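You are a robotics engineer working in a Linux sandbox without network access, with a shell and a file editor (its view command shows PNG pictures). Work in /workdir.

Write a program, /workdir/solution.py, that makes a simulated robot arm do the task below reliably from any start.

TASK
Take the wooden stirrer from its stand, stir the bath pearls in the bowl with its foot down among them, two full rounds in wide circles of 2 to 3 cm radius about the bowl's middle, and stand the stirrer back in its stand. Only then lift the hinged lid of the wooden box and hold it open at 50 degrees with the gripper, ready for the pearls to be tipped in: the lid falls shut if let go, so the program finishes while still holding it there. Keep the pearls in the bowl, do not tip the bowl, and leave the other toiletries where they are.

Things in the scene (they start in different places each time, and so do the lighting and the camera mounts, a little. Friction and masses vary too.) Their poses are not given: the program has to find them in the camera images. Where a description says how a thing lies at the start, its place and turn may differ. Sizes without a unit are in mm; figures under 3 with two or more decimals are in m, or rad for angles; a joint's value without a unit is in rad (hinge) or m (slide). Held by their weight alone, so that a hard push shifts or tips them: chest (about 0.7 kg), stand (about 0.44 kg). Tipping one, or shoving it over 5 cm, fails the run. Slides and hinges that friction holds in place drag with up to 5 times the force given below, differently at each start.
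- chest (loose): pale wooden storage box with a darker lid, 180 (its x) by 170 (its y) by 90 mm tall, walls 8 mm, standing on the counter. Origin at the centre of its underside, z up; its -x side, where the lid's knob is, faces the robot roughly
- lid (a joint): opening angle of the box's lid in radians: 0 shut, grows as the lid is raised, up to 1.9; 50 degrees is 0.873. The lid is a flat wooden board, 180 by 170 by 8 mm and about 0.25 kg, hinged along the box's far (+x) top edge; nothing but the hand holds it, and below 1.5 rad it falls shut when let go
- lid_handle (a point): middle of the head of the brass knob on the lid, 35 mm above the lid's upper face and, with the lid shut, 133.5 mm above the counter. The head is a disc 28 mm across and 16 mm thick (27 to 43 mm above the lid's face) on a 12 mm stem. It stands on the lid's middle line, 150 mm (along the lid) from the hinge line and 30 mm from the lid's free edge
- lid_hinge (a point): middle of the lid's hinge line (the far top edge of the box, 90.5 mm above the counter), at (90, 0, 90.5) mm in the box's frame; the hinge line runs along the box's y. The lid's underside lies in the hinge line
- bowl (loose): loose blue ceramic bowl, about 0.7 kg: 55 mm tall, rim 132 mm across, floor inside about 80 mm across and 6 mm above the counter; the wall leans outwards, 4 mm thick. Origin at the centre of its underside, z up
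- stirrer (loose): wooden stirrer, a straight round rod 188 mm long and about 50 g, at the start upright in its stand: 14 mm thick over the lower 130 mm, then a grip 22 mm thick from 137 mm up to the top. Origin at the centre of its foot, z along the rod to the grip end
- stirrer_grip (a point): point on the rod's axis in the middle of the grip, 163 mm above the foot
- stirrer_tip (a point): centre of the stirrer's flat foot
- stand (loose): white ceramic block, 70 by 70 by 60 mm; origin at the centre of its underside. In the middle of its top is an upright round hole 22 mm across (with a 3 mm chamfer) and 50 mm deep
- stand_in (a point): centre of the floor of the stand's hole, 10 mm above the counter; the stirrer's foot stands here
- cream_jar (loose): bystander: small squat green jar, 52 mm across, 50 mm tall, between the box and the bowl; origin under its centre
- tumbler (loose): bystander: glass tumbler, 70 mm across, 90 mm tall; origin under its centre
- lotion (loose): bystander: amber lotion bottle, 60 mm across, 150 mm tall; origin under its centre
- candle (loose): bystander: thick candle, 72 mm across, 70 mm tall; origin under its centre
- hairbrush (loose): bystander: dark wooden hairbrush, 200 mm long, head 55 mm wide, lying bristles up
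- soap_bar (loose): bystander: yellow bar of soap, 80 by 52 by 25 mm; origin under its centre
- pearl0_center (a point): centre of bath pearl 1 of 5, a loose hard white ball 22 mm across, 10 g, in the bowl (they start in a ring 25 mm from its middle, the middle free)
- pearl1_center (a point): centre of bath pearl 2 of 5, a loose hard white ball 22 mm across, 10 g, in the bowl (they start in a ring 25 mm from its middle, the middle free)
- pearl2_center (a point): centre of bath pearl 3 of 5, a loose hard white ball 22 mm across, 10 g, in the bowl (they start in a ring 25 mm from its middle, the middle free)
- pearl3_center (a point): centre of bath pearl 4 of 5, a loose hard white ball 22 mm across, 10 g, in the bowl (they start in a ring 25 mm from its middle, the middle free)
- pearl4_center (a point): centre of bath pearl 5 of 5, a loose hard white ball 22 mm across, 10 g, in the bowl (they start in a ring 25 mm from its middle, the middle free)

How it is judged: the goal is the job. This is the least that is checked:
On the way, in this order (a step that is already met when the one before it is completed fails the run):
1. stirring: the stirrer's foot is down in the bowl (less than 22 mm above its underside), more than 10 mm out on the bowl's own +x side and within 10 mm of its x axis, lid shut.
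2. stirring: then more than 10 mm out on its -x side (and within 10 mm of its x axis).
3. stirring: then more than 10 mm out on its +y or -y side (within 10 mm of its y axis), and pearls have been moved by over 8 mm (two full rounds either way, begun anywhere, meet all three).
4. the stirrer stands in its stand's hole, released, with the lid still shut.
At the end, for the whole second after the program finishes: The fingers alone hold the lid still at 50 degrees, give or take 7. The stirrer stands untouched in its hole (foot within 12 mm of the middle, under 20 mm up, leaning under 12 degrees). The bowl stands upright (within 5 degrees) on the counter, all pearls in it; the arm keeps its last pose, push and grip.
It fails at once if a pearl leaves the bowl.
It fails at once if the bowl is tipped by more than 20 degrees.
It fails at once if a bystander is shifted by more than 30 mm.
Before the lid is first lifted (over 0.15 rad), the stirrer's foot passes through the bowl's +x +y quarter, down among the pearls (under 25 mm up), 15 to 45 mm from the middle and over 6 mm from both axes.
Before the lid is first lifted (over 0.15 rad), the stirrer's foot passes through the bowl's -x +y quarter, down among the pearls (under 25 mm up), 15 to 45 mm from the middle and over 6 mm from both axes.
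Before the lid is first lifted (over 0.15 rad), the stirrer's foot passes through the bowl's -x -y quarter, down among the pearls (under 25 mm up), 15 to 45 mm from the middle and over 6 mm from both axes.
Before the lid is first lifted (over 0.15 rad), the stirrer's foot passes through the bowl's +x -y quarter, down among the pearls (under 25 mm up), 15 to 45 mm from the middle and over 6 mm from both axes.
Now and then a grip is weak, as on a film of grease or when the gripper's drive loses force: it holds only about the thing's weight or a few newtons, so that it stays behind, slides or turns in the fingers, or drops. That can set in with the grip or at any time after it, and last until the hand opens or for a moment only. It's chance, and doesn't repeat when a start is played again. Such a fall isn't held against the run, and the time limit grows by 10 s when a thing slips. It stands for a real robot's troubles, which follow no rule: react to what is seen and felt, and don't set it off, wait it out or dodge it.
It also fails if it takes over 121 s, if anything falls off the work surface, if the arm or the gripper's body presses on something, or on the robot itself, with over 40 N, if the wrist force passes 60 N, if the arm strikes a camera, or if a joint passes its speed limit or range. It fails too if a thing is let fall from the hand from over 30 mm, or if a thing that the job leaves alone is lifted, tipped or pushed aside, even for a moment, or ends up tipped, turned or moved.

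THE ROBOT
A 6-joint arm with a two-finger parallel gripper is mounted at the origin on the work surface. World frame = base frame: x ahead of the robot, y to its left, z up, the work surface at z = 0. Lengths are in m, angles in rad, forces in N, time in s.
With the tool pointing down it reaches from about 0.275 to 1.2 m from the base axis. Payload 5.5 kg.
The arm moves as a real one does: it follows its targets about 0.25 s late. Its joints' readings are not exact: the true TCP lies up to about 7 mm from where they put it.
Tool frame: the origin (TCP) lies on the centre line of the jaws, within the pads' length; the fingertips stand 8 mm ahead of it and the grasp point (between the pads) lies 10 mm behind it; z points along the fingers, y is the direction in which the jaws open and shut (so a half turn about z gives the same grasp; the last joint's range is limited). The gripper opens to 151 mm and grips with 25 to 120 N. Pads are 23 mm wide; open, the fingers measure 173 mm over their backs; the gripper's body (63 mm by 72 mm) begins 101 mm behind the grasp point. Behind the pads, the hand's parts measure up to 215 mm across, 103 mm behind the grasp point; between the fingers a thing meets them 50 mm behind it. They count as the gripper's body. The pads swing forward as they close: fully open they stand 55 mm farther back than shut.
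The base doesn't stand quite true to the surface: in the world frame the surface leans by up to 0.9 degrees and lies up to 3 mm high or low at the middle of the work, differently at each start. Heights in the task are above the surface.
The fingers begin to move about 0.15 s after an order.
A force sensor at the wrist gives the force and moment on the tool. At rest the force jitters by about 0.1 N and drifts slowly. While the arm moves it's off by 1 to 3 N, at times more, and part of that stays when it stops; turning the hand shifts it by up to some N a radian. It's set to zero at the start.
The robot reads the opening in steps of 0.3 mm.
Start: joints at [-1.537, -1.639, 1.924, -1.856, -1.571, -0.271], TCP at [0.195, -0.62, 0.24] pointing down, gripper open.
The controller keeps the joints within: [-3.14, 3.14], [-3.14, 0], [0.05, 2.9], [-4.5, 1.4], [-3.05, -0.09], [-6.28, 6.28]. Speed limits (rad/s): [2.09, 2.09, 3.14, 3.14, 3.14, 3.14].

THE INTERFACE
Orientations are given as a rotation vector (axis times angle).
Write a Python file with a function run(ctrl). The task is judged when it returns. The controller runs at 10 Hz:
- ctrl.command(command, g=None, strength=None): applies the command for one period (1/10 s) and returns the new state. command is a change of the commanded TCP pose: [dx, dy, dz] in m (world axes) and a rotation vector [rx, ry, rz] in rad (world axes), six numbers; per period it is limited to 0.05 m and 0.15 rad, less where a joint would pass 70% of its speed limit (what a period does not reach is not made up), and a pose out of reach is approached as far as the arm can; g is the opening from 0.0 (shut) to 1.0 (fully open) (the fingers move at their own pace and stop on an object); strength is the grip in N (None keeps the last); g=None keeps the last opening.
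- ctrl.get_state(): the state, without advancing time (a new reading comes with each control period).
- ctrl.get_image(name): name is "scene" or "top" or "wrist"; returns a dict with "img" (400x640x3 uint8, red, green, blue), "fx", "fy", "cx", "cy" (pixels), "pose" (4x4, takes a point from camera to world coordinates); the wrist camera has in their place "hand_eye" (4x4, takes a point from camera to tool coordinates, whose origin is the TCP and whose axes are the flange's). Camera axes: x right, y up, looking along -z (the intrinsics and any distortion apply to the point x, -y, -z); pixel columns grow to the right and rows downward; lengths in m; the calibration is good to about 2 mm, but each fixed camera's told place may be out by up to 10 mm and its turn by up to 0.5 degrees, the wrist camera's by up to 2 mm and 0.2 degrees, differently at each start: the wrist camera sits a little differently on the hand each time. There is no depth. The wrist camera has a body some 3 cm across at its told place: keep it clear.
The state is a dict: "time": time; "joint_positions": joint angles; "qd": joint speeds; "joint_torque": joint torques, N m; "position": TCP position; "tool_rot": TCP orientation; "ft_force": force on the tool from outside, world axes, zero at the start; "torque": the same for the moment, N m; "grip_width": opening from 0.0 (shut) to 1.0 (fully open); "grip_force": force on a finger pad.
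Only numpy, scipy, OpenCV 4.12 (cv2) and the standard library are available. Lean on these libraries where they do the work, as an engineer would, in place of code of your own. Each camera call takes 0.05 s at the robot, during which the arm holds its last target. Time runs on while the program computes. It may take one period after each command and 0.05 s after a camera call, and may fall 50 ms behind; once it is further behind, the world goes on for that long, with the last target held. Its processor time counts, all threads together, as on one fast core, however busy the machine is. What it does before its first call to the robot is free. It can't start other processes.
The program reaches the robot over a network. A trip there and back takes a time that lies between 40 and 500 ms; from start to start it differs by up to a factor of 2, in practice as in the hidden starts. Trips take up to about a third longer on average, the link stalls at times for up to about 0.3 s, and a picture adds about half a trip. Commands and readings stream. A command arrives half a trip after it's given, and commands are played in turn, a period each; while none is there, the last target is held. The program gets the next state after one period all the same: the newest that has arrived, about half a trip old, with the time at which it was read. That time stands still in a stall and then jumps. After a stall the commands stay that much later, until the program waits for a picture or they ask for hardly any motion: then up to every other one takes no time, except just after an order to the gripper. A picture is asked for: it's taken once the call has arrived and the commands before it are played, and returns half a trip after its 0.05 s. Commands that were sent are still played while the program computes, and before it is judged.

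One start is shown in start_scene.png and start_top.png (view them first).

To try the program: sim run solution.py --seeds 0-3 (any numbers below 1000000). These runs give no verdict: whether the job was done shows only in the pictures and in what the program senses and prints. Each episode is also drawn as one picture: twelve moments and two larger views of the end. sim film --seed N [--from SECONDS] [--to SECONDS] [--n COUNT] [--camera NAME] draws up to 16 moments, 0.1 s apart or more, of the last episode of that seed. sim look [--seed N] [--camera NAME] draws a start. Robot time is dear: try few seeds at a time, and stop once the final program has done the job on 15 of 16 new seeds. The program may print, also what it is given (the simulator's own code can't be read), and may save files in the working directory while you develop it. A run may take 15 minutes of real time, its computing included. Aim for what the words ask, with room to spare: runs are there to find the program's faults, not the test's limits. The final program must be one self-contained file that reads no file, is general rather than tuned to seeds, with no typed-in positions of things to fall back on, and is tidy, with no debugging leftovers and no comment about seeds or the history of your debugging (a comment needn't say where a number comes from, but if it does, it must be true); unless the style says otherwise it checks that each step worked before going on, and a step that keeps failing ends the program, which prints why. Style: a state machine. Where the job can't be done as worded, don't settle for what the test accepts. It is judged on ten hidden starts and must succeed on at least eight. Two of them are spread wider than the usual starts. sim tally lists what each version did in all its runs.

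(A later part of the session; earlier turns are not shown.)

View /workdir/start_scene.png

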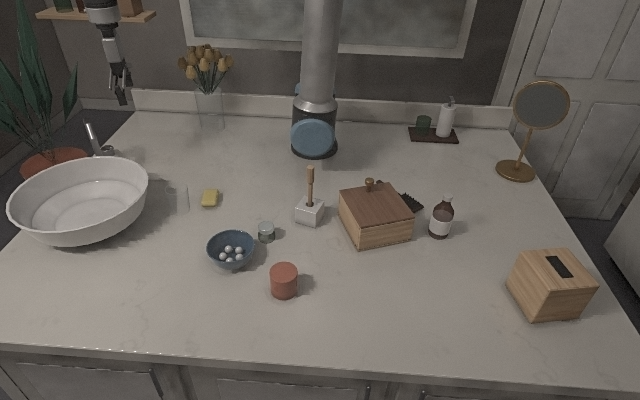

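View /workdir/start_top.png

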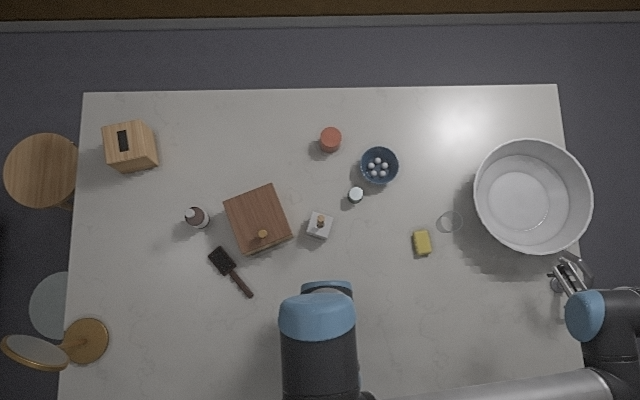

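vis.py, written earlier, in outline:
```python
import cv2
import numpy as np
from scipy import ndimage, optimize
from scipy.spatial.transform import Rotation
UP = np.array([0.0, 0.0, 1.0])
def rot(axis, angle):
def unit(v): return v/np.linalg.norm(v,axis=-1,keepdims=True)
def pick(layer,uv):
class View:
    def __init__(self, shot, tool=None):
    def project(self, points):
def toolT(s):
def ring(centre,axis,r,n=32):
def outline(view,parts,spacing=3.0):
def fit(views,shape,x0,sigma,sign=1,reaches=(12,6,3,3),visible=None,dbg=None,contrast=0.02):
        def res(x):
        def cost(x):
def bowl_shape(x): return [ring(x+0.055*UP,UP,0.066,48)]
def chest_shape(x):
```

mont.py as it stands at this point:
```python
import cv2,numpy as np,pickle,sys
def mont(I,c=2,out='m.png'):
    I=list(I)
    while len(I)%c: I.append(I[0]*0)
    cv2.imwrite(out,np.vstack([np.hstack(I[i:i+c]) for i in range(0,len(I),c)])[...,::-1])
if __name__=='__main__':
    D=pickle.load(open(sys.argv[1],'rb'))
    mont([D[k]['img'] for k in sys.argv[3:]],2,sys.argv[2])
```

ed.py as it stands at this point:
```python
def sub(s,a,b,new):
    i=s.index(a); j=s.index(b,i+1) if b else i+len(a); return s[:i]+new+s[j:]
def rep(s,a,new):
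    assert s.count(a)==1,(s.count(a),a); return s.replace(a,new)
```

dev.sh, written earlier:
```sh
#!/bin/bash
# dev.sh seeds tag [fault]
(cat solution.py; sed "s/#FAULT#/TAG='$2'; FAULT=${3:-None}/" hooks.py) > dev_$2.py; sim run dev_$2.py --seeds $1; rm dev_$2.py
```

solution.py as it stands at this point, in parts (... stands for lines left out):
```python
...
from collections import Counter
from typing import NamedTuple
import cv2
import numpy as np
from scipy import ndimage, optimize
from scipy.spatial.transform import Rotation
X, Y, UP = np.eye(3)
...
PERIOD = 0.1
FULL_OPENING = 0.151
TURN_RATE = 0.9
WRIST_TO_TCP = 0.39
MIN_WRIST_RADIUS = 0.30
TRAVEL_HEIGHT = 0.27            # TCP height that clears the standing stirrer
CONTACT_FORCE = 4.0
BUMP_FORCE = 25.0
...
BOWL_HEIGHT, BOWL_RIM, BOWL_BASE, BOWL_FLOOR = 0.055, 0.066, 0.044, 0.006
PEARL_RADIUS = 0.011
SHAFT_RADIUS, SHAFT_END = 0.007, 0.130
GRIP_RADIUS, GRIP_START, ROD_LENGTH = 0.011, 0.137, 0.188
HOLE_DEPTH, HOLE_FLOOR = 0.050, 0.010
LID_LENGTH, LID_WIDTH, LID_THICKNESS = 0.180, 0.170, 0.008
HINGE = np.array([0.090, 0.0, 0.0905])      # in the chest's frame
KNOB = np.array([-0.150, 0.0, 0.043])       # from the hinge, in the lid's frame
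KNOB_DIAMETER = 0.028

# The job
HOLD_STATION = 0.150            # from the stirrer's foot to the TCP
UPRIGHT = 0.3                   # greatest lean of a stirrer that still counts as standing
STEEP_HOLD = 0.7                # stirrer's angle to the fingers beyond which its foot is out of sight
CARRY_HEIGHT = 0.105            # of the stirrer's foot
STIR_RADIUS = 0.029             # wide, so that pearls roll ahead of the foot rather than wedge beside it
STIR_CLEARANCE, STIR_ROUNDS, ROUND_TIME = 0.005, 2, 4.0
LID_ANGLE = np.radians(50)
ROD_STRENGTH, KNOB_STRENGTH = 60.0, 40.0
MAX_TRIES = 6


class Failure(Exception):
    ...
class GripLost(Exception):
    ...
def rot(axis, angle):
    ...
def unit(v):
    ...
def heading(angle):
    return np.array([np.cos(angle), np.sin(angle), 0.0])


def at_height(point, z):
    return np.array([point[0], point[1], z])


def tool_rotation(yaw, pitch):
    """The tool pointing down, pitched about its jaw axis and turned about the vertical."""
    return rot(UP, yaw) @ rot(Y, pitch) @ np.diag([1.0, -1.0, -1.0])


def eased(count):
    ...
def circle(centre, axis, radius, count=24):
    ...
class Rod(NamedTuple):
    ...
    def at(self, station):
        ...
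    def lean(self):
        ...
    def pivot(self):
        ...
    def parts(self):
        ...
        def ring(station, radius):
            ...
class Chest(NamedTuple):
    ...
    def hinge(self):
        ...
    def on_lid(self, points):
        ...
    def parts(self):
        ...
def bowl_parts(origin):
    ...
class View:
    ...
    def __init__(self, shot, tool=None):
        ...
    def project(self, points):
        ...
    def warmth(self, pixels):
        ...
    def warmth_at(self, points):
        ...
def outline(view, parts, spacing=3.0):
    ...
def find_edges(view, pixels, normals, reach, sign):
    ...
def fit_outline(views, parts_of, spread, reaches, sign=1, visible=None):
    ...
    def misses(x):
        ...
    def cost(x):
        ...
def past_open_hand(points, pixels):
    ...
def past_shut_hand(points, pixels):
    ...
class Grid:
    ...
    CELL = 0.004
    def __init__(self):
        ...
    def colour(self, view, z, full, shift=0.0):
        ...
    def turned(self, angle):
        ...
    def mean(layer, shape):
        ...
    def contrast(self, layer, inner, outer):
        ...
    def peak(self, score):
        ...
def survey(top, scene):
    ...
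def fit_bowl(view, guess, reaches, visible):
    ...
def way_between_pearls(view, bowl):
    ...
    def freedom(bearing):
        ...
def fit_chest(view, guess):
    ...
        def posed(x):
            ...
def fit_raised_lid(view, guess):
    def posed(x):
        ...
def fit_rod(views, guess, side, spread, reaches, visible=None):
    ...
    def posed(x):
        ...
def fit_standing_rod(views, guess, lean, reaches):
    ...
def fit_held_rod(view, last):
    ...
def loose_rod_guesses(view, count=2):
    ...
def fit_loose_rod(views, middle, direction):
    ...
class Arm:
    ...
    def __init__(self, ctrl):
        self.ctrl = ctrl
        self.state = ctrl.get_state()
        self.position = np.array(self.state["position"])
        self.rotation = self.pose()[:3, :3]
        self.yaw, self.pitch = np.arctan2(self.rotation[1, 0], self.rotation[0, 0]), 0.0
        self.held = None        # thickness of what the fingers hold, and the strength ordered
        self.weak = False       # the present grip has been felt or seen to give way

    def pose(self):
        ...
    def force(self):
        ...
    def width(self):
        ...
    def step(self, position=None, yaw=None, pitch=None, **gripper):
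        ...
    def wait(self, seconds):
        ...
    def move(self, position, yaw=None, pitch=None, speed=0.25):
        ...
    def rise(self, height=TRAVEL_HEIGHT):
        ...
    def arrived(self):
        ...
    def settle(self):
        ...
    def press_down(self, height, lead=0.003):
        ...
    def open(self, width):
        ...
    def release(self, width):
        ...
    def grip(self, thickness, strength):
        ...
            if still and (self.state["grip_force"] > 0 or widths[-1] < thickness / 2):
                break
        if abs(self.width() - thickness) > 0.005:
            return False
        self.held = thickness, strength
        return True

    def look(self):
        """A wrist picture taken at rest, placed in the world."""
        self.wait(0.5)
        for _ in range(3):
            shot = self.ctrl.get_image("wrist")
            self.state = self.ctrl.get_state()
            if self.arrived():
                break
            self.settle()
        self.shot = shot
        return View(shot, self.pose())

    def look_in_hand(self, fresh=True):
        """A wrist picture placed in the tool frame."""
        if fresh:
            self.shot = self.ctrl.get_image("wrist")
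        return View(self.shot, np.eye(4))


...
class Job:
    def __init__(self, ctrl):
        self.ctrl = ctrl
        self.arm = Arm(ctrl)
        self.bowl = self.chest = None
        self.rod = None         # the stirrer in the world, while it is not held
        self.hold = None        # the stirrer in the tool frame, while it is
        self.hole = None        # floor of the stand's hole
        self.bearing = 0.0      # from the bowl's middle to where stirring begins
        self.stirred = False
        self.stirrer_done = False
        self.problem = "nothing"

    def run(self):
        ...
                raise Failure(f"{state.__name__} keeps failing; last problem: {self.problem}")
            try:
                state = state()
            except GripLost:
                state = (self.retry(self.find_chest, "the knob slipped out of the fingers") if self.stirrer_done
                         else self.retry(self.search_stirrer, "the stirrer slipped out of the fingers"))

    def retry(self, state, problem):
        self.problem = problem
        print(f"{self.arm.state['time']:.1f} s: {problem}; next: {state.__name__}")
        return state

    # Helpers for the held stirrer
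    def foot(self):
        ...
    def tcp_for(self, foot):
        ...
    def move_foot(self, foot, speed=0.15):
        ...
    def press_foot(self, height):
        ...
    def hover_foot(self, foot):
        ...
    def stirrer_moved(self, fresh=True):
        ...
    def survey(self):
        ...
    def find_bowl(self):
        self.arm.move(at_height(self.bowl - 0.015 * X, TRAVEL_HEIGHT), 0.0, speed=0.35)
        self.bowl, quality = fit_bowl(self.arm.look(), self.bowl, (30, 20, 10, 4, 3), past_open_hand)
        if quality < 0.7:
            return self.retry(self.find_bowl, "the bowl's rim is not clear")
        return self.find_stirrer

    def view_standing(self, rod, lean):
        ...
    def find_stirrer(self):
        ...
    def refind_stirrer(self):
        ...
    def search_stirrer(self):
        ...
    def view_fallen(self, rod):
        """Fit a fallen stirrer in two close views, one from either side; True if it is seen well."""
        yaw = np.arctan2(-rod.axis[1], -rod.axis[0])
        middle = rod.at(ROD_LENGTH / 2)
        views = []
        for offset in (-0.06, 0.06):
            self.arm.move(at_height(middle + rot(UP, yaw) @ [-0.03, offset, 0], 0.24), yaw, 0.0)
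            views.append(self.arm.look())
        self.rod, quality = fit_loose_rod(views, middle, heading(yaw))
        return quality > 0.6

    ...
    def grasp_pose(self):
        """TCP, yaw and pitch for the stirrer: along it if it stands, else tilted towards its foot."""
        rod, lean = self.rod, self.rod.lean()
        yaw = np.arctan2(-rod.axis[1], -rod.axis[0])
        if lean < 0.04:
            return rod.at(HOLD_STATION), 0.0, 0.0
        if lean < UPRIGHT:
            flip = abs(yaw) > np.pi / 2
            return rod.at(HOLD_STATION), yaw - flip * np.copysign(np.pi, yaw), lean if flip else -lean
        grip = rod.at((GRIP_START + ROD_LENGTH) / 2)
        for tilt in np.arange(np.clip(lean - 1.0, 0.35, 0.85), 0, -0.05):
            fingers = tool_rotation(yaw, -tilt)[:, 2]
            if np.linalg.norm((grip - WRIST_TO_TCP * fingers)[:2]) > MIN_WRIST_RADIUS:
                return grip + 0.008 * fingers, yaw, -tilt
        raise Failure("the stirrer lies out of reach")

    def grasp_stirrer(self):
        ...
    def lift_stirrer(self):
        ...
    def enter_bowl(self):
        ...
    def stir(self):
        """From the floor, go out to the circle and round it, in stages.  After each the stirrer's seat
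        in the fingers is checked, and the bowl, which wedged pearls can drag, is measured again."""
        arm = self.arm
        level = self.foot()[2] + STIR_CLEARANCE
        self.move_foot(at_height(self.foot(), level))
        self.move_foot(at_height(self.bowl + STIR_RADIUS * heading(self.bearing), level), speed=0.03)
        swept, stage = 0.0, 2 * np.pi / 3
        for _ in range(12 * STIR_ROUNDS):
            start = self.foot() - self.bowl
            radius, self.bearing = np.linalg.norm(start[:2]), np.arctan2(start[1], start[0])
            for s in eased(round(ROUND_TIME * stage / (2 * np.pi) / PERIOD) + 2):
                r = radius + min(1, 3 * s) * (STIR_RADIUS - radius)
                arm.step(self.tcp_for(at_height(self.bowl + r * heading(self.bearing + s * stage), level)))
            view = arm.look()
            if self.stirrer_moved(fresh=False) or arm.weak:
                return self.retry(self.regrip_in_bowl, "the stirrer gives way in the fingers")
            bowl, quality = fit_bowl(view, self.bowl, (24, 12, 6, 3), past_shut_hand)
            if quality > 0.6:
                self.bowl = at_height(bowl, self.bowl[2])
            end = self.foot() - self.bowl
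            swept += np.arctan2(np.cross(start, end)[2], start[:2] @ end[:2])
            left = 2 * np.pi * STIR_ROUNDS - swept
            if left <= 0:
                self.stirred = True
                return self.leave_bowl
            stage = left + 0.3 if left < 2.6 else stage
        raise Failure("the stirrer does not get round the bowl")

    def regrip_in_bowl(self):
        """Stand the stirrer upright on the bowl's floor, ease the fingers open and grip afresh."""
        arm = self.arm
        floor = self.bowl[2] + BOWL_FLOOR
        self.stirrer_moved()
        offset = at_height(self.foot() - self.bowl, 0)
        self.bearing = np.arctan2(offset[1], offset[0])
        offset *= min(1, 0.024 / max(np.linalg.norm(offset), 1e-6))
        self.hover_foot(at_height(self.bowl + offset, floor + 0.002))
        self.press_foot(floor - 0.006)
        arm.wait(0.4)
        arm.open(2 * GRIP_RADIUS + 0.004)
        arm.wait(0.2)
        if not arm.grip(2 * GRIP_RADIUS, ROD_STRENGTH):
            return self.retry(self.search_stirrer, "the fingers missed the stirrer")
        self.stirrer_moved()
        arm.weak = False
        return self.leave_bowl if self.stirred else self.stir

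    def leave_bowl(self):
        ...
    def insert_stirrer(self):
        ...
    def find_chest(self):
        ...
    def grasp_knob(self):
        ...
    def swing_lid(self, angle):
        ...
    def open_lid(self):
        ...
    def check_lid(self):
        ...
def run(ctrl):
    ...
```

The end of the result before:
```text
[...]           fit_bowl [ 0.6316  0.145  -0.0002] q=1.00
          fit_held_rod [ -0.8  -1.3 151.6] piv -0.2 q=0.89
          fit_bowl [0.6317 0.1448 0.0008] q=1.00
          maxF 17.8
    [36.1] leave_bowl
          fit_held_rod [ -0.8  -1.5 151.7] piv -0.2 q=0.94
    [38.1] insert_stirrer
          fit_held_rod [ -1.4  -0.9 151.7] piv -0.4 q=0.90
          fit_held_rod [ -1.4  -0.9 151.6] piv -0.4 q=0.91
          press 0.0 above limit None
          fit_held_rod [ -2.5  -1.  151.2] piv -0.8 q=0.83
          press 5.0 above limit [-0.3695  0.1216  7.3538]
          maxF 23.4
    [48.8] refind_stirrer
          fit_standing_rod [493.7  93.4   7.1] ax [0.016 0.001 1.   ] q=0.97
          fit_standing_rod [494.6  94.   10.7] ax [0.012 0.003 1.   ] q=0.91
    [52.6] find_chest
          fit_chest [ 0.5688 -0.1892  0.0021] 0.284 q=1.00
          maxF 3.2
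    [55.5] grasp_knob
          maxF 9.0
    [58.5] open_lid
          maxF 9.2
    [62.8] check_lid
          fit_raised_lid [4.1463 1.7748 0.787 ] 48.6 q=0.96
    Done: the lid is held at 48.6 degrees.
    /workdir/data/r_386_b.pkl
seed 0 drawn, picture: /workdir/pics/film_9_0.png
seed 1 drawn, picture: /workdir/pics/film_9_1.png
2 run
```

```bash
cd /workdir; cat > st.py <<'E'
from solution import *
from vis import toolT
from mont import mont
import pickle,sys
np.set_printoptions(precision=1,suppress=True)
I=[]
for f in sys.argv[1:]:
  R=pickle.load(open(f,'rb')); b=None
  L=[l for l in R['log'] if l[0]=='stir']; b=L[0][2].copy(); b[2]-=.006
  for st,n,im,s in R['shots']:
    if st in('stir',) :
        v=View(im,toolT(s)); b,q=fit_bowl(v,b,(30,20,12,6,3),past_shut_hand)
        a=np.linspace(.07,-.07,300); X_,Y_=np.meshgrid(a,a,indexing='ij'); P=b+np.dstack([X_,Y_,0*X_+.017])
        J=cv2.remap(im['img'],v.project(P).astype(np.float32),None,cv2.INTER_CUBIC)
        for r in (.029,.04): cv2.circle(J,(150,150),int(r/.14*300),(0,255,0),1)
        I.append(J)
  print(' '.join('%.0f'%(np.linalg.norm((l[1]['torque']-L[12][1]['torque'])[:2])/.037) for l in L))
mont(I,6)
E
python3 st.py data/r_777_b.pkl data/r_386_b.pkl; sim film --seed 0 --from 21.5 --to 26 --n 16 --camera wrist
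```

View /workdir/m.png

View /workdir/pics/part_3_0.png

```text
25 34 41 28 2 1 1 0 1 0 1 0 0 1 1 0 1 6 1 1 1 1 1 2 1 1 11 4 1 7 2 11 9 11 13 14 14 14 14 14 16 14 15 15 15 13 10 16 13 12 10 8 16 15 13 14 14 14 15 15 15 18 8 17 14 11 11 7 17 13 10 2 1 1 1 1 1 1 1 1 2 1 2 2 2 2 2 13 12 13 14 5 1 12 14 15 15 15 15 16 15 16 17 16 15 11 1 6 10 15 13 11 12 12 12 15 15 15 15 15 16 13 14 10 2 2 1 1 1 1 1
16 20 25 20 1 1 0 0 1 0 1 0 0 0 0 0 1 1 1 1 1 1 1 1 1 1 17 13 13 15 17 15 9 3 13 17 17 17 20 18 19 19 19 18 15 12 0 25 17 17 13 2 2 1 1 0 0 0 0 0 1 1 4 1 1 6 1 1 3 1 2 18 11 17 13 18 18 18 19 16 18 17 18 17 16 12 7 20 14 17 9 20 2 0 1 1 2 1 2 8 7 5 4 2 4 2 1 6 1 2 2 1 1 1 1 0 0 0 0 0 1 7 2 4 4 4 7 3 17 4 2 1 1
picture: /workdir/pics/part_3_0.png
```

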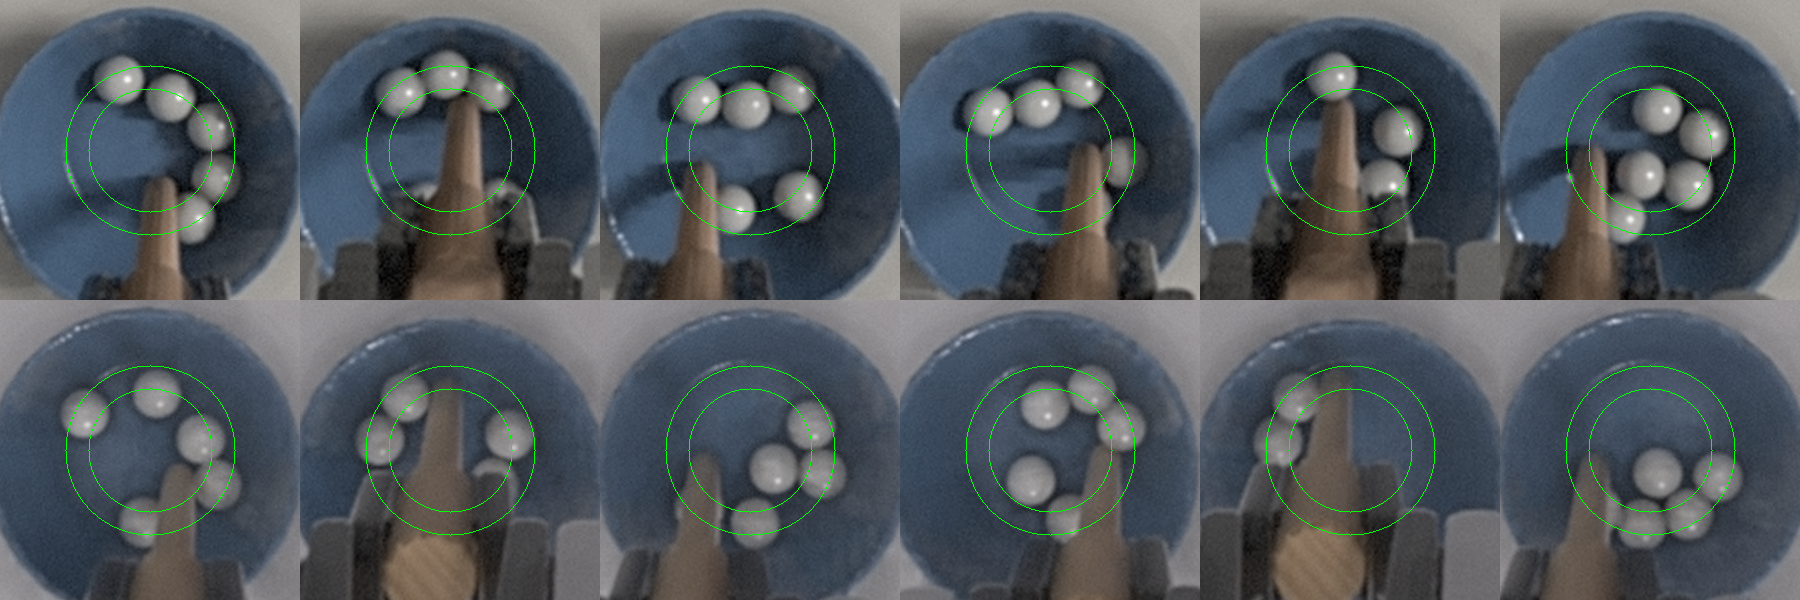

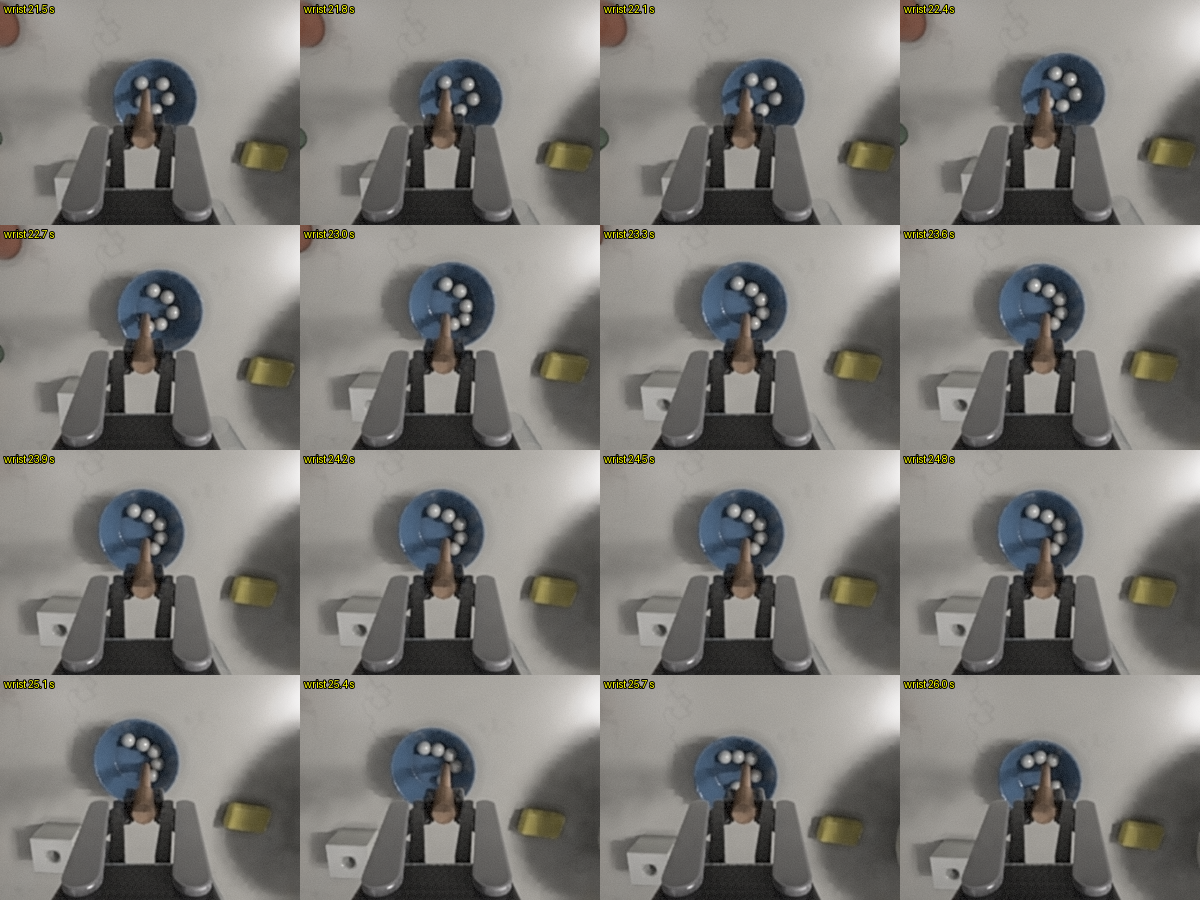

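```bash
cd /workdir; cat > exp_body.py <<'E'
np.set_printoptions(precision=1,suppress=True)
def stir(self):
    arm=self.arm; floor=self.foot()[2]
    self.move_foot(at_height(self.foot(), floor+.006))
    for r,T,amp,per in VAR:
        st=self.foot()-self.bowl
        if np.linalg.norm(st[:2])>.012: self.bearing=np.arctan2(st[1],st[0])
        self.move_foot(at_height(self.bowl + r * heading(self.bearing), floor+.006), speed=0.03)
        arm.wait(.4); m0=arm.state['torque'].copy()*0+M0[0]; out=[];zs=[];rs=[]
        n=int(T*10); b0=self.bowl.copy()
        for k in range(1,2*n+1):
            arm.step(self.tcp_for(at_height(b0+r*heading(self.bearing+2*np.pi*k/n),floor+.0065+amp*np.sin(2*np.pi*k*.1/per))))
            out.append(np.linalg.norm((arm.state['torque']-m0)[:2])/.37); f=arm.state['position']+arm.rotation@self.hold.foot; zs.append(f[2]-floor); rs.append(np.linalg.norm((f-b0)[:2]))
        arm.step(self.tcp_for(at_height(self.foot(),floor+.006)))
        b,q=fit_bowl(arm.look(),self.bowl,(24,12,6,3),past_shut_hand); self.bowl=at_height(b,b0[2])
        print((r,T,amp,per),'jam %.2f'%np.mean(np.array(out)>1.0),'moved',(b-b0)[:2]*1e3,'z %.1f %.1f r %.1f'%(min(zs)*1e3,max(zs)*1e3,np.median(rs)*1e3)); print('   ',''.join(str(min(9,int(o*5))) for o in out))
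    return None
M0=[0]
_eb=Job.enter_bowl
def enter_bowl(self):
    self.arm.wait(.8); M0[0]=self.arm.state['torque'].copy(); return _eb(self)
Job.stir=stir; Job.enter_bowl=enter_bowl
VAR=[(.029,7,.006,.6),(.029,7,0,.6),(.029,7,.005,1.0),(.029,4,.008,.4),(.022,5,.006,.6),(.021,4,0,1),(.029,5,.006,.6)]
E
cat solution.py exp_body.py > exp.py; sim run exp.py --seeds 0-1
```

```text
seed 0: ran (115.51 s, 0.12 s of it while the program computed)
  peaks (forces smoothed over 0.04 s; joint_speed as a share of its limit): {'wrist_N': 21.03, 'joint_speed': 0.37}
  printed:
    (0.029, 7, 0.006, 0.6) jam 0.42 moved [10.8  7.6] z 3.4 10.4 r 28.7
        00000000000045500000200065655666763007777544867777879587777678577666766677776000000000000000095500095400000420210122110014542111475530000100
    (0.029, 7, 0, 0.6) jam 0.45 moved [-4.9 -9.3] z 6.1 6.6 r 28.7
        77777666664104576666100000000000000000007577776000220000210111114633343576530000000013542776677768977777776761000000000000076667777656666300
    (0.029, 7, 0.005, 1.0) jam 0.46 moved [16.1  0.6] z 3.0 10.4 r 28.7
        00000006455555643320288542977777773987776777528677677777777664000000000075300019765310011100000000010111332376865300000000497633366777775310
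    (0.029, 4, 0.008, 0.4) jam 0.30 moved [ 0.4 11.4] z 4.4 9.0 r 28.1
        00000000000000000003422296666755656607655769396400000000009500040000000101183222
    (0.022, 5, 0.006, 0.6) jam 0.20 moved [-2.8  4.3] z 3.7 9.2 r 21.6
        7777300014000000000000000000000000005328666762000000000000450668661000000000000000000000000446551000
    (0.021, 4, 0, 1) jam 0.23 moved [-0.9  3.2] z 6.0 6.6 r 20.4
        01243004763076640000000000000000003226640000000000164297683000000000000055666510
    (0.029, 5, 0.006, 0.6) jam 0.43 moved [ 8.6 -8.7] z 3.8 9.7 r 28.4
        6676777662877757777666100000000094200954100110012101016443200000000266095886588666700000000095000954
seed 1: ran (120.07 s, 0.12 s of it while the program computed)
  peaks (forces smoothed over 0.04 s; joint_speed as a share of its limit): {'wrist_N': 21.48, 'joint_speed': 0.51}
  printed:
    21.6 s: the stirrer gives way in the fingers; next: regrip_in_bowl
    (0.029, 7, 0.006, 0.6) jam 0.56 moved [-5.8  6.3] z 3.8 9.3 r 28.6
        00000000000000000000000120005352120977666579766898871798989999787989897989999998988999888999978898878899710000000000954049970107740000000011
    (0.029, 7, 0, 0.6) jam 0.56 moved [12.1 -5.5] z 6.0 6.7 r 28.7
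        00001211522211296777888497888897596888988897888889988898898896989899988862000000000003888899997778863000000002010000033432522120003786104989
    (0.029, 7, 0.005, 1.0) jam 0.44 moved [-9.7 -1.3] z 3.0 10.1 r 28.6
        88889989898400007898988830000000000000000972000079996510111111110120121101477788762000000004958898988896888998876000000000000000999887000006
    (0.029, 4, 0.008, 0.4) jam 0.31 moved [12.3 -8.6] z 4.1 8.9 r 28.3
        00011320000000510093798339490094987816000000007759840010010013400077000000499995
    (0.022, 5, 0.006, 0.6) jam 0.35 moved [ 1.9 -6.6] z 3.7 9.6 r 21.5
        0000000000000000149699200009878889888884129778210000000003000020000495679973000000000003001797899760
    (0.021, 4, 0, 1) jam 0.40 moved [ 3.7 -1.9] z 6.0 6.6 r 20.5
        00000000000000028764098874099857988730879873000000000000009778520000004730057857
    (0.029, 5, 0.006, 0.6) jam 0.42 moved [-9.7 -1.2] z 3.8 9.6 r 28.3
        8775000000000000000000433102121184323259488778752097854897899887799975899875000000000094210974000000
seed 0 drawn, picture: /workdir/pics/film_11_0.png
seed 1 drawn, picture: /workdir/pics/film_11_1.png
2 run
```

```bash
cd /workdir; cat > exp_body.py <<'E'
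np.set_printoptions(precision=1,suppress=True)
def stir(self):
    arm=self.arm; floor=self.foot()[2]
    self.move_foot(at_height(self.foot(), floor+.005))
    for r in VAR:
        st=self.foot()-self.bowl
        if np.linalg.norm(st[:2])>.012: self.bearing=np.arctan2(st[1],st[0])
        self.move_foot(at_height(self.bowl + r * heading(self.bearing), floor+.005), speed=0.03)
        n=40; b0=self.bowl.copy(); rel=-r*heading(self.bearing); rs=[]
        rel=arm.rotation.T@(b0-arm.position); ang=[]
        for k in range(1,2*n+1):
            arm.step(self.tcp_for(at_height(b0+r*heading(self.bearing+2*np.pi*k/n),floor+.005)))
            if k%4==0:
                v=arm.look_in_hand(); v=View(arm.shot,np.block([[arm.rotation,np.zeros((3,1))],[np.zeros((1,3)),np.ones((1,1))]]))
                b,q=fit_bowl(v,b0-arm.position,(24,12,6,3),past_shut_hand); d=arm.rotation@self.hold.foot-b; rs.append(np.linalg.norm(d[:2])*1e3); ang.append(np.arctan2(d[1],d[0]))
        b,q=fit_bowl(arm.look(),self.bowl,(24,12,6,3),past_shut_hand); self.bowl=at_height(b,b0[2])
        print(r,'moved',(b-b0)[:2]*1e3,np.round(rs).astype(int),'mean %.1f'%np.mean(rs))
    return None
Job.stir=stir
VAR=[.024,.022,.026,.024]
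E
cat solution.py exp_body.py > exp.py; sim run exp.py --seeds 4-5
```

```text
seed 4: ran (92.4 s, 0.12 s of it while the program computed)
  peaks (forces smoothed over 0.04 s; joint_speed as a share of its limit): {'wrist_N': 21.78, 'joint_speed': 0.37}
  printed:
    0.024 moved [  3.9 -10.5] [23 23 19 20 22 19 21 17 19 18 23 29 32 33 26 20 15 15 17 22] mean 21.7
    0.022 moved [6.1 0.4] [22 22 22 22 21 20 17 18 18 19 24 27 29 28 21 17 15 16 20 18] mean 20.7
    0.026 moved [10.5  6.8] [20 23 27 30 26 19 17 17 17 20 19 26 33 37 38 36 31 24 16 13] mean 24.6
    0.024 moved [8.1 2.3] [20 21 23 25 27 28 23 19 17 19 20 20 24 26 21 18 19 18 18 20] mean 21.3
seed 5: ran (92.24 s, 0.12 s of it while the program computed)
  peaks (forces smoothed over 0.04 s; joint_speed as a share of its limit): {'wrist_N': 20.59, 'joint_speed': 0.58}
  printed:
    20.2 s: the stirrer gives way in the fingers; next: regrip_in_bowl
    0.024 moved [5.2 0.3] [19 20 21 20 24 19 19 18 20 19 19 24 20 22 24 19 19 19 23 21] mean 20.4
    0.022 moved [ 4.3 -1.7] [19 20 19 21 23 20 17 17 20 19 19 23 25 21 19 19 18 18 19 20] mean 20.0
    0.026 moved [ -7.5 -11.1] [19 20 24 19 19 20 27 32 36 36 33 28 22 16 16 19 18 26 33 38] mean 25.1
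    0.024 moved [  4.8 -10.5] [24 24 20 20 20 19 17 19 20 26 31 33 33 30 23 16 13 17 20 27] mean 22.5
seed 4 drawn, picture: /workdir/pics/film_13_4.png
seed 5 drawn, picture: /workdir/pics/film_13_5.png
2 run
```

```bash
cd /workdir; python3 - <<'E'
from ed import *
s=open('solution.py').read()
s=sub(s,"STIR_RADIUS = 0.029","LID_ANGLE",'''STIR_RADIUS, STIR_CLEARANCE, STIR_ROUNDS, ROUND_TIME = 0.025, 0.005, 2, 4.0
MAX_RECENTRING = 0.008          # the circle follows the bowl only this far, or it would walk the bowl away
''')
s=sub(s,"        swept, stage = 0.0","    def regrip_in_bowl",'''        for _ in range(5 * STIR_ROUNDS):
            left = 2 * np.pi * STIR_ROUNDS - self.swept
            if left <= 0:
                return self.leave_bowl
            stage = left + 0.3 if left < 2.7 else 2 * np.pi / 3
            middle = self.bowl_start + limited(self.bowl - self.bowl_start, MAX_RECENTRING)
            before = self.foot() - self.bowl
            radius, bearing = polar(self.foot() - middle)
            for s in eased(round(ROUND_TIME * stage / (2 * np.pi) / PERIOD) + 2):
                r = radius + min(1, 3 * s) * (STIR_RADIUS - radius)
                arm.step(self.tcp_for(at_height(middle + r * heading(bearing + s * stage), level)))
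            view = arm.glance()
            bowl, quality = fit_bowl(view, self.bowl, (24, 12, 6, 3), past_shut_hand)
            if quality > 0.6:
                self.bowl = at_height(bowl, self.bowl[2])
            if self.stirrer_moved(fresh=False) or arm.weak:
                return self.retry(self.regrip_in_bowl, "the stirrer gives way in the fingers")
            self.swept += (polar(self.foot() - self.bowl)[1] - polar(before)[1] + 1) % (2 * np.pi) - 1
        raise Failure("the stirrer does not get round the bowl")

''')
s=rep(s,"def tool_rotation(",'''def polar(v):
    """Horizontal length and bearing."""
    return np.hypot(v[0], v[1]), np.arctan2(v[1], v[0])


def limited(v, length):
    """The horizontal part of v, cut to a length."""
    return at_height(v, 0) * length / max(polar(v)[0], length)


def tool_rotation(''')
s=sub(s,"        offset = at_height(self.foot() - self.bowl, 0)\n        self.bearing","        self.press_foot(floor - 0.006)",'''        offset = self.foot() - self.bowl
        if polar(offset)[0] > 0.01:
            self.bearing = polar(offset)[1]
        self.hover_foot(at_height(self.bowl + limited(offset, STIR_RADIUS), floor + 0.002))
''')
s=rep(s,"        self.stirred = False\n","        self.swept = 0.0        # angle stirred so far, about the bowl's middle\n")
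s=rep(s,"        self.bowl = self.chest = None\n","        self.bowl = self.bowl_start = self.chest = None\n")
s=rep(s,'''clear")
        return self.find_stirrer
''','''clear")
        self.bowl_start = self.bowl
        return self.find_stirrer
''')
s=rep(s,"    def retry(self",'''    @property
    def stirred(self):
        return self.swept >= 2 * np.pi * STIR_ROUNDS

    def retry(self''')
s=rep(s,'''            left = 2 * np.pi * STIR_ROUNDS - self.swept
            if left <= 0:
                return self.leave_bowl
''','''            if self.stirred:
                return self.leave_bowl
            left = 2 * np.pi * STIR_ROUNDS - self.swept
''')
s=sub(s,"    def look(self)","    def look_in_hand",'''    def glance(self, pause=0.3):
        """A wrist picture placed in the world; good enough after a slow motion."""
        self.wait(pause)
        self.shot = self.ctrl.get_image("wrist")
        self.state = self.ctrl.get_state()
        return View(self.shot, self.pose())

    def look(self):
        """A wrist picture taken at rest."""
        view = self.glance(0.5)
        if not self.arrived():
            self.settle()
            view = self.glance(0.0)
        return view

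''')
s=rep(s,"        self.held = None        # thick","        self.shot = None        # the last wrist picture\n        self.held = None        # thick")
s=s.replace("yaw = np.arctan2(-rod.axis[1], -rod.axis[0])","yaw = polar(-rod.axis)[1]")
open('solution.py','w').write(s)
E
./dev.sh 6 c "('enter_bowl',9,30,6)" > o1 & ./dev.sh 7 d "('stir',40,30,12)" > o2 & ./dev.sh 8 e "('open_lid',25,45,6)" >o3 ; wait; cat o1 o2 o3
```

```text
seed 6: ran (115.63 s, 0.97 s of it while the program computed)
  peaks (forces smoothed over 0.04 s; joint_speed as a share of its limit): {'wrist_N': 32.99, 'joint_speed': 0.46}
  printed:
    [0.0] survey
    [1.2] find_bowl
          fit_bowl [ 0.5528 -0.1084  0.0032] q=1.00
          maxF 3.9
    [4.8] find_stirrer
          fit_standing_rod [423.9 -20.8   8.8] ax [ 0.006 -0.002  1.   ] q=0.97
          fit_standing_rod [424.2 -19.9  13. ] ax [0.011 0.001 1.   ] q=0.97
    [8.4] grasp_stirrer
          maxF 7.9
    [10.9] lift_stirrer
          fit_held_rod [ -1.5   0.6 150.5] piv -0.4 q=0.84
          maxF 8.0
    [13.1] enter_bowl
      FAULT ('enter_bowl', 9, 30, 6)
          fit_held_rod [ -0.9   5.9 138. ] piv -0.1 q=0.08
    15.4 s: the stirrer slipped out of the fingers; next: search_stirrer
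    [15.4] search_stirrer
          loose_rod_guesses [(array([ 0.634, -0.28 ,  0.025]), array([-0.9511,  0.309 ,  0.    ])), (array([ 0.538, -0.248,  0.025]), array([-0.9511,  0.309 ,  0.    ]))]
          fit_loose_rod [ 544.8 -248.8   25.2] ax [ 0.923 -0.359 -0.135] q=1.00
          fit_loose_rod [ 545.6 -250.5   14.1] ax [ 0.946 -0.325 -0.003] q=0.98
          maxF 3.1
    [24.9] grasp_stirrer
          press 7.7 above limit [-1.1702  1.1467  5.4431]
          maxF 26.4
    [34.2] lift_stirrer
          fit_held_rod [131.1   0.8  90.7] piv 57.3 q=0.80
          maxF 5.5
    [41.5] insert_stirrer
          fit_held_rod [131.2   1.   91.1] piv 57.3 q=0.74
          fit_held_rod [130.7   0.9  90.7] piv 57.3 q=0.70
          press 0.0 above limit None
          fit_held_rod [131.1   1.   91.1] piv 57.3 q=0.75
          press 10.2 above limit [ 0.7929 -0.327   7.5326]
          maxF 33.2
    [50.5] refind_stirrer
          fit_standing_rod [419.9 -24.5  10.6] ax [0.015 0.01  1.   ] q=1.00
          fit_standing_rod [420.2 -24.   15.4] ax [0.02  0.016 1.   ] q=0.92
    [55.6] grasp_stirrer
          maxF 7.7
    [58.1] lift_stirrer
          fit_held_rod [  0.9   2.3 152.4] piv 0.4 q=0.65
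          maxF 7.8
    [60.2] enter_bowl
          fit_held_rod [ -1.7   0.2 152.4] piv -0.4 q=0.78
          fit_bowl [ 0.5531 -0.1089  0.0031] q=1.00
          way_between_pearls (array([-7., 18.,  0.]), 104)
          fit_held_rod [ -1.7   0.3 153.2] piv -0.3 q=0.84
          fit_held_rod [ -1.8   0.5 153. ] piv -0.3 q=0.80
          press 6.9 above limit [0.2612 0.6599 4.4447]
    67.3 s: the stirrer gives way in the fingers; next: regrip_in_bowl
          maxF 8.9
    [67.3] regrip_in_bowl
          fit_held_rod [ -4.5  -0.1 152.3] piv -1.3 q=0.86
          fit_held_rod [ -3.    0.6 152.4] piv -0.8 q=0.84
          press 5.9 above limit [-0.8378  1.0255  5.6531]
          fit_held_rod [ -3.5   0.7 154.5] piv -1.0 q=0.86
          maxF 23.5
    [71.2] stir
          fit_bowl [ 0.5517 -0.1147  0.0048] q=1.00
          fit_held_rod [ -2.9   0.2 154.5] piv -0.8 q=0.89
          fit_bowl [ 0.5568 -0.1201  0.0037] q=1.00
          fit_held_rod [ -4.1   1.4 154.6] piv -1.2 q=0.84
          fit_bowl [ 0.5615 -0.119   0.0049] q=1.00
          fit_held_rod [ -2.6   1.  155.2] piv -0.6 q=0.86
          fit_bowl [ 0.5603 -0.1226  0.005 ] q=1.00
          fit_held_rod [ -1.5   0.1 155.3] piv -0.2 q=0.86
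          fit_bowl [ 0.5599 -0.122   0.0041] q=1.00
          fit_held_rod [ -2.6   1.1 154.6] piv -0.7 q=0.82
          fit_bowl [ 0.5641 -0.1145  0.0048] q=1.00
          fit_held_rod [ -2.2   1.2 155.2] piv -0.5 q=0.88
          maxF 4.8
    [85.9] leave_bowl
          fit_held_rod [ -2.3   1.1 155.1] piv -0.5 q=0.88
    [87.8] insert_stirrer
          fit_held_rod [ -3.3   0.6 154.6] piv -0.9 q=0.84
          fit_held_rod [ -3.1   0.8 154.8] piv -0.8 q=0.87
          press 0.0 above limit None
          fit_held_rod [ -4.2   0.7 154.3] piv -1.2 q=0.89
          press 6.8 above limit [-1.036  0.06   7.082]
          maxF 22.5
    [97.9] refind_stirrer
          fit_standing_rod [422.5 -24.    9.9] ax [0.015 0.011 1.   ] q=1.00
          fit_standing_rod [423.1 -23.2  15.7] ax [0.02  0.017 1.   ] q=0.89
    [102.8] find_chest
          fit_chest [0.5365 0.2008 0.0065] 0.336 q=1.00
          maxF 3.1
    [105.7] grasp_knob
          maxF 8.8
    [108.6] open_lid
          maxF 9.3
    [112.9] check_lid
          fit_raised_lid [2.1129 0.0813 0.5556] 49.4 q=0.96
    Done: the lid is held at 49.4 degrees.
    /workdir/data/r_861_c.pkl
seed 6 drawn, picture: /workdir/pics/film_16_6.png
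1 run
seed 7: ran (28.02 s, 0.33 s of it while the program computed)
  peaks (forces smoothed over 0.04 s; joint_speed as a share of its limit): {'wrist_N': 19.39, 'joint_speed': 0.51}
  printed:
    [0.0] survey
    [1.2] find_bowl
          fit_bowl [0.632  0.1767 0.0046] q=1.00
          maxF 3.4
    [5.0] find_stirrer
          fit_standing_rod [455.9 -18.3   9. ] ax [0.    0.004 1.   ] q=1.00
          fit_standing_rod [457.5 -15.5  12. ] ax [-0.003 -0.006  1.   ] q=1.00
          maxF 3.1
    [8.5] grasp_stirrer
          maxF 11.6
    [11.0] lift_stirrer
          fit_held_rod [ -0.9  -1.6 151.6] piv -0.2 q=0.93
          maxF 7.7
    [13.1] enter_bowl
          fit_held_rod [  1.3  -1.  152.9] piv 0.7 q=0.99
          fit_bowl [0.6318 0.1765 0.005 ] q=1.00
          way_between_pearls (array([3., 0., 0.]), 112)
          fit_held_rod [  1.4  -1.  152.8] piv 0.7 q=0.99
          press 7.9 above limit [-0.1688  0.2028  6.0022]
          maxF 10.8
    [19.7] stir
          fit_bowl [0.6271 0.1711 0.0068] q=1.00
          fit_held_rod [  1.5  -1.2 152.5] piv 0.7 q=0.98
      FAULT ('stir', 40, 30, 12)
          fit_bowl [0.6255 0.1693 0.0062] q=0.85
          fit_held_rod [ 36.6  -1.8 144.5] piv 14.4 q=0.12
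          fit_held_rod [ 89.4  -2.4 170.1] piv 27.3 q=0.15
          maxF 18.8
    Stopped: the fingers hold something, but the stirrer is not seen in them.
    /workdir/data/r_013_d.pkl
seed 7 drawn, picture: /workdir/pics/film_14_7.png
1 run
seed 8: ran (73.0 s, 0.41 s of it while the program computed)
  peaks (forces smoothed over 0.04 s; joint_speed as a share of its limit): {'wrist_N': 20.17, 'joint_speed': 0.42}
  printed:
    [0.0] survey
    [1.3] find_bowl
          fit_bowl [ 0.5441 -0.2473  0.001 ] q=1.00
          maxF 3.8
    [4.5] find_stirrer
          fit_standing_rod [ 452.6 -122.1    6. ] ax [0.001 0.002 1.   ] q=0.95
          fit_standing_rod [ 452.7 -121.4    9.4] ax [0.007 0.005 1.   ] q=0.96
    [8.1] grasp_stirrer
          maxF 7.7
    [10.6] lift_stirrer
          fit_held_rod [ -1.5  -0.2 149.7] piv -0.5 q=0.84
          maxF 7.7
    [12.8] enter_bowl
          fit_held_rod [  0.2   0.8 150.5] piv 0.1 q=0.88
          fit_bowl [ 0.5442 -0.2477  0.0012] q=1.00
          way_between_pearls (array([2., 6., 0.]), 56)
          fit_held_rod [ -0.5   0.7 150.4] piv -0.1 q=0.86
          press 6.7 above limit [-0.1445  1.0913  6.2301]
          maxF 10.7
    [19.0] stir
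          fit_bowl [ 0.5408 -0.2459  0.0027] q=1.00
          fit_held_rod [  0.7   0.5 150.6] piv 0.4 q=0.80
          fit_bowl [ 0.5418 -0.2523  0.0026] q=1.00
          fit_held_rod [ -0.9  -0.1 150.3] piv -0.2 q=0.93
          fit_bowl [ 0.5499 -0.252   0.0026] q=1.00
          fit_held_rod [ -0.4   0.2 150.3] piv -0.1 q=0.87
          fit_bowl [ 0.546  -0.2535  0.0024] q=1.00
          fit_held_rod [  1.    0.4 150.6] piv 0.5 q=0.92
          fit_bowl [ 0.5452 -0.2581  0.0017] q=1.00
          fit_held_rod [ -0.2   0.9 150.6] piv 0.0 q=0.89
          fit_bowl [ 0.5521 -0.2507  0.0029] q=1.00
          fit_held_rod [ -0.6   1.2 150.5] piv -0.1 q=0.85
          maxF 20.1
    [33.5] leave_bowl
          fit_held_rod [ -0.3   0.7 150.6] piv 0.0 q=0.87
    [35.5] insert_stirrer
          fit_held_rod [ -1.    0.2 150.6] piv -0.2 q=0.92
          fit_held_rod [ -1.2   0.4 150.4] piv -0.3 q=0.89
          press 0.0 above limit None
          fit_held_rod [ -2.1   0.2 150. ] piv -0.6 q=0.88
          press 6.4 above limit [-0.3006  0.3489  4.0353]
          maxF 19.9
    [45.4] refind_stirrer
          fit_standing_rod [ 451.9 -125.1    7. ] ax [0.012 0.013 1.   ] q=0.95
          fit_standing_rod [ 452.4 -123.5   13.3] ax [0.019 0.016 1.   ] q=0.92
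    [49.3] find_chest
          fit_chest [0.4762 0.1754 0.002 ] 0.482 q=1.00
          maxF 3.2
    [52.3] grasp_knob
          maxF 10.1
    [55.2] open_lid
      FAULT ('open_lid', 25, 45, 6)
          maxF 10.1
    59.0 s: the knob slipped out of the fingers; next: find_chest
    [59.0] find_chest
          fit_chest [0.4777 0.1757 0.002 ] 0.479 q=1.00
          maxF 3.1
    [63.1] grasp_knob
          maxF 9.1
    [66.0] open_lid
          maxF 8.9
    [70.3] check_lid
          fit_raised_lid [3.7503 1.8046 1.962 ] 48.4 q=0.96
    Done: the lid is held at 48.4 degrees.
    /workdir/data/r_682_e.pkl
seed 8 drawn, picture: /workdir/pics/film_15_8.png
1 run
```

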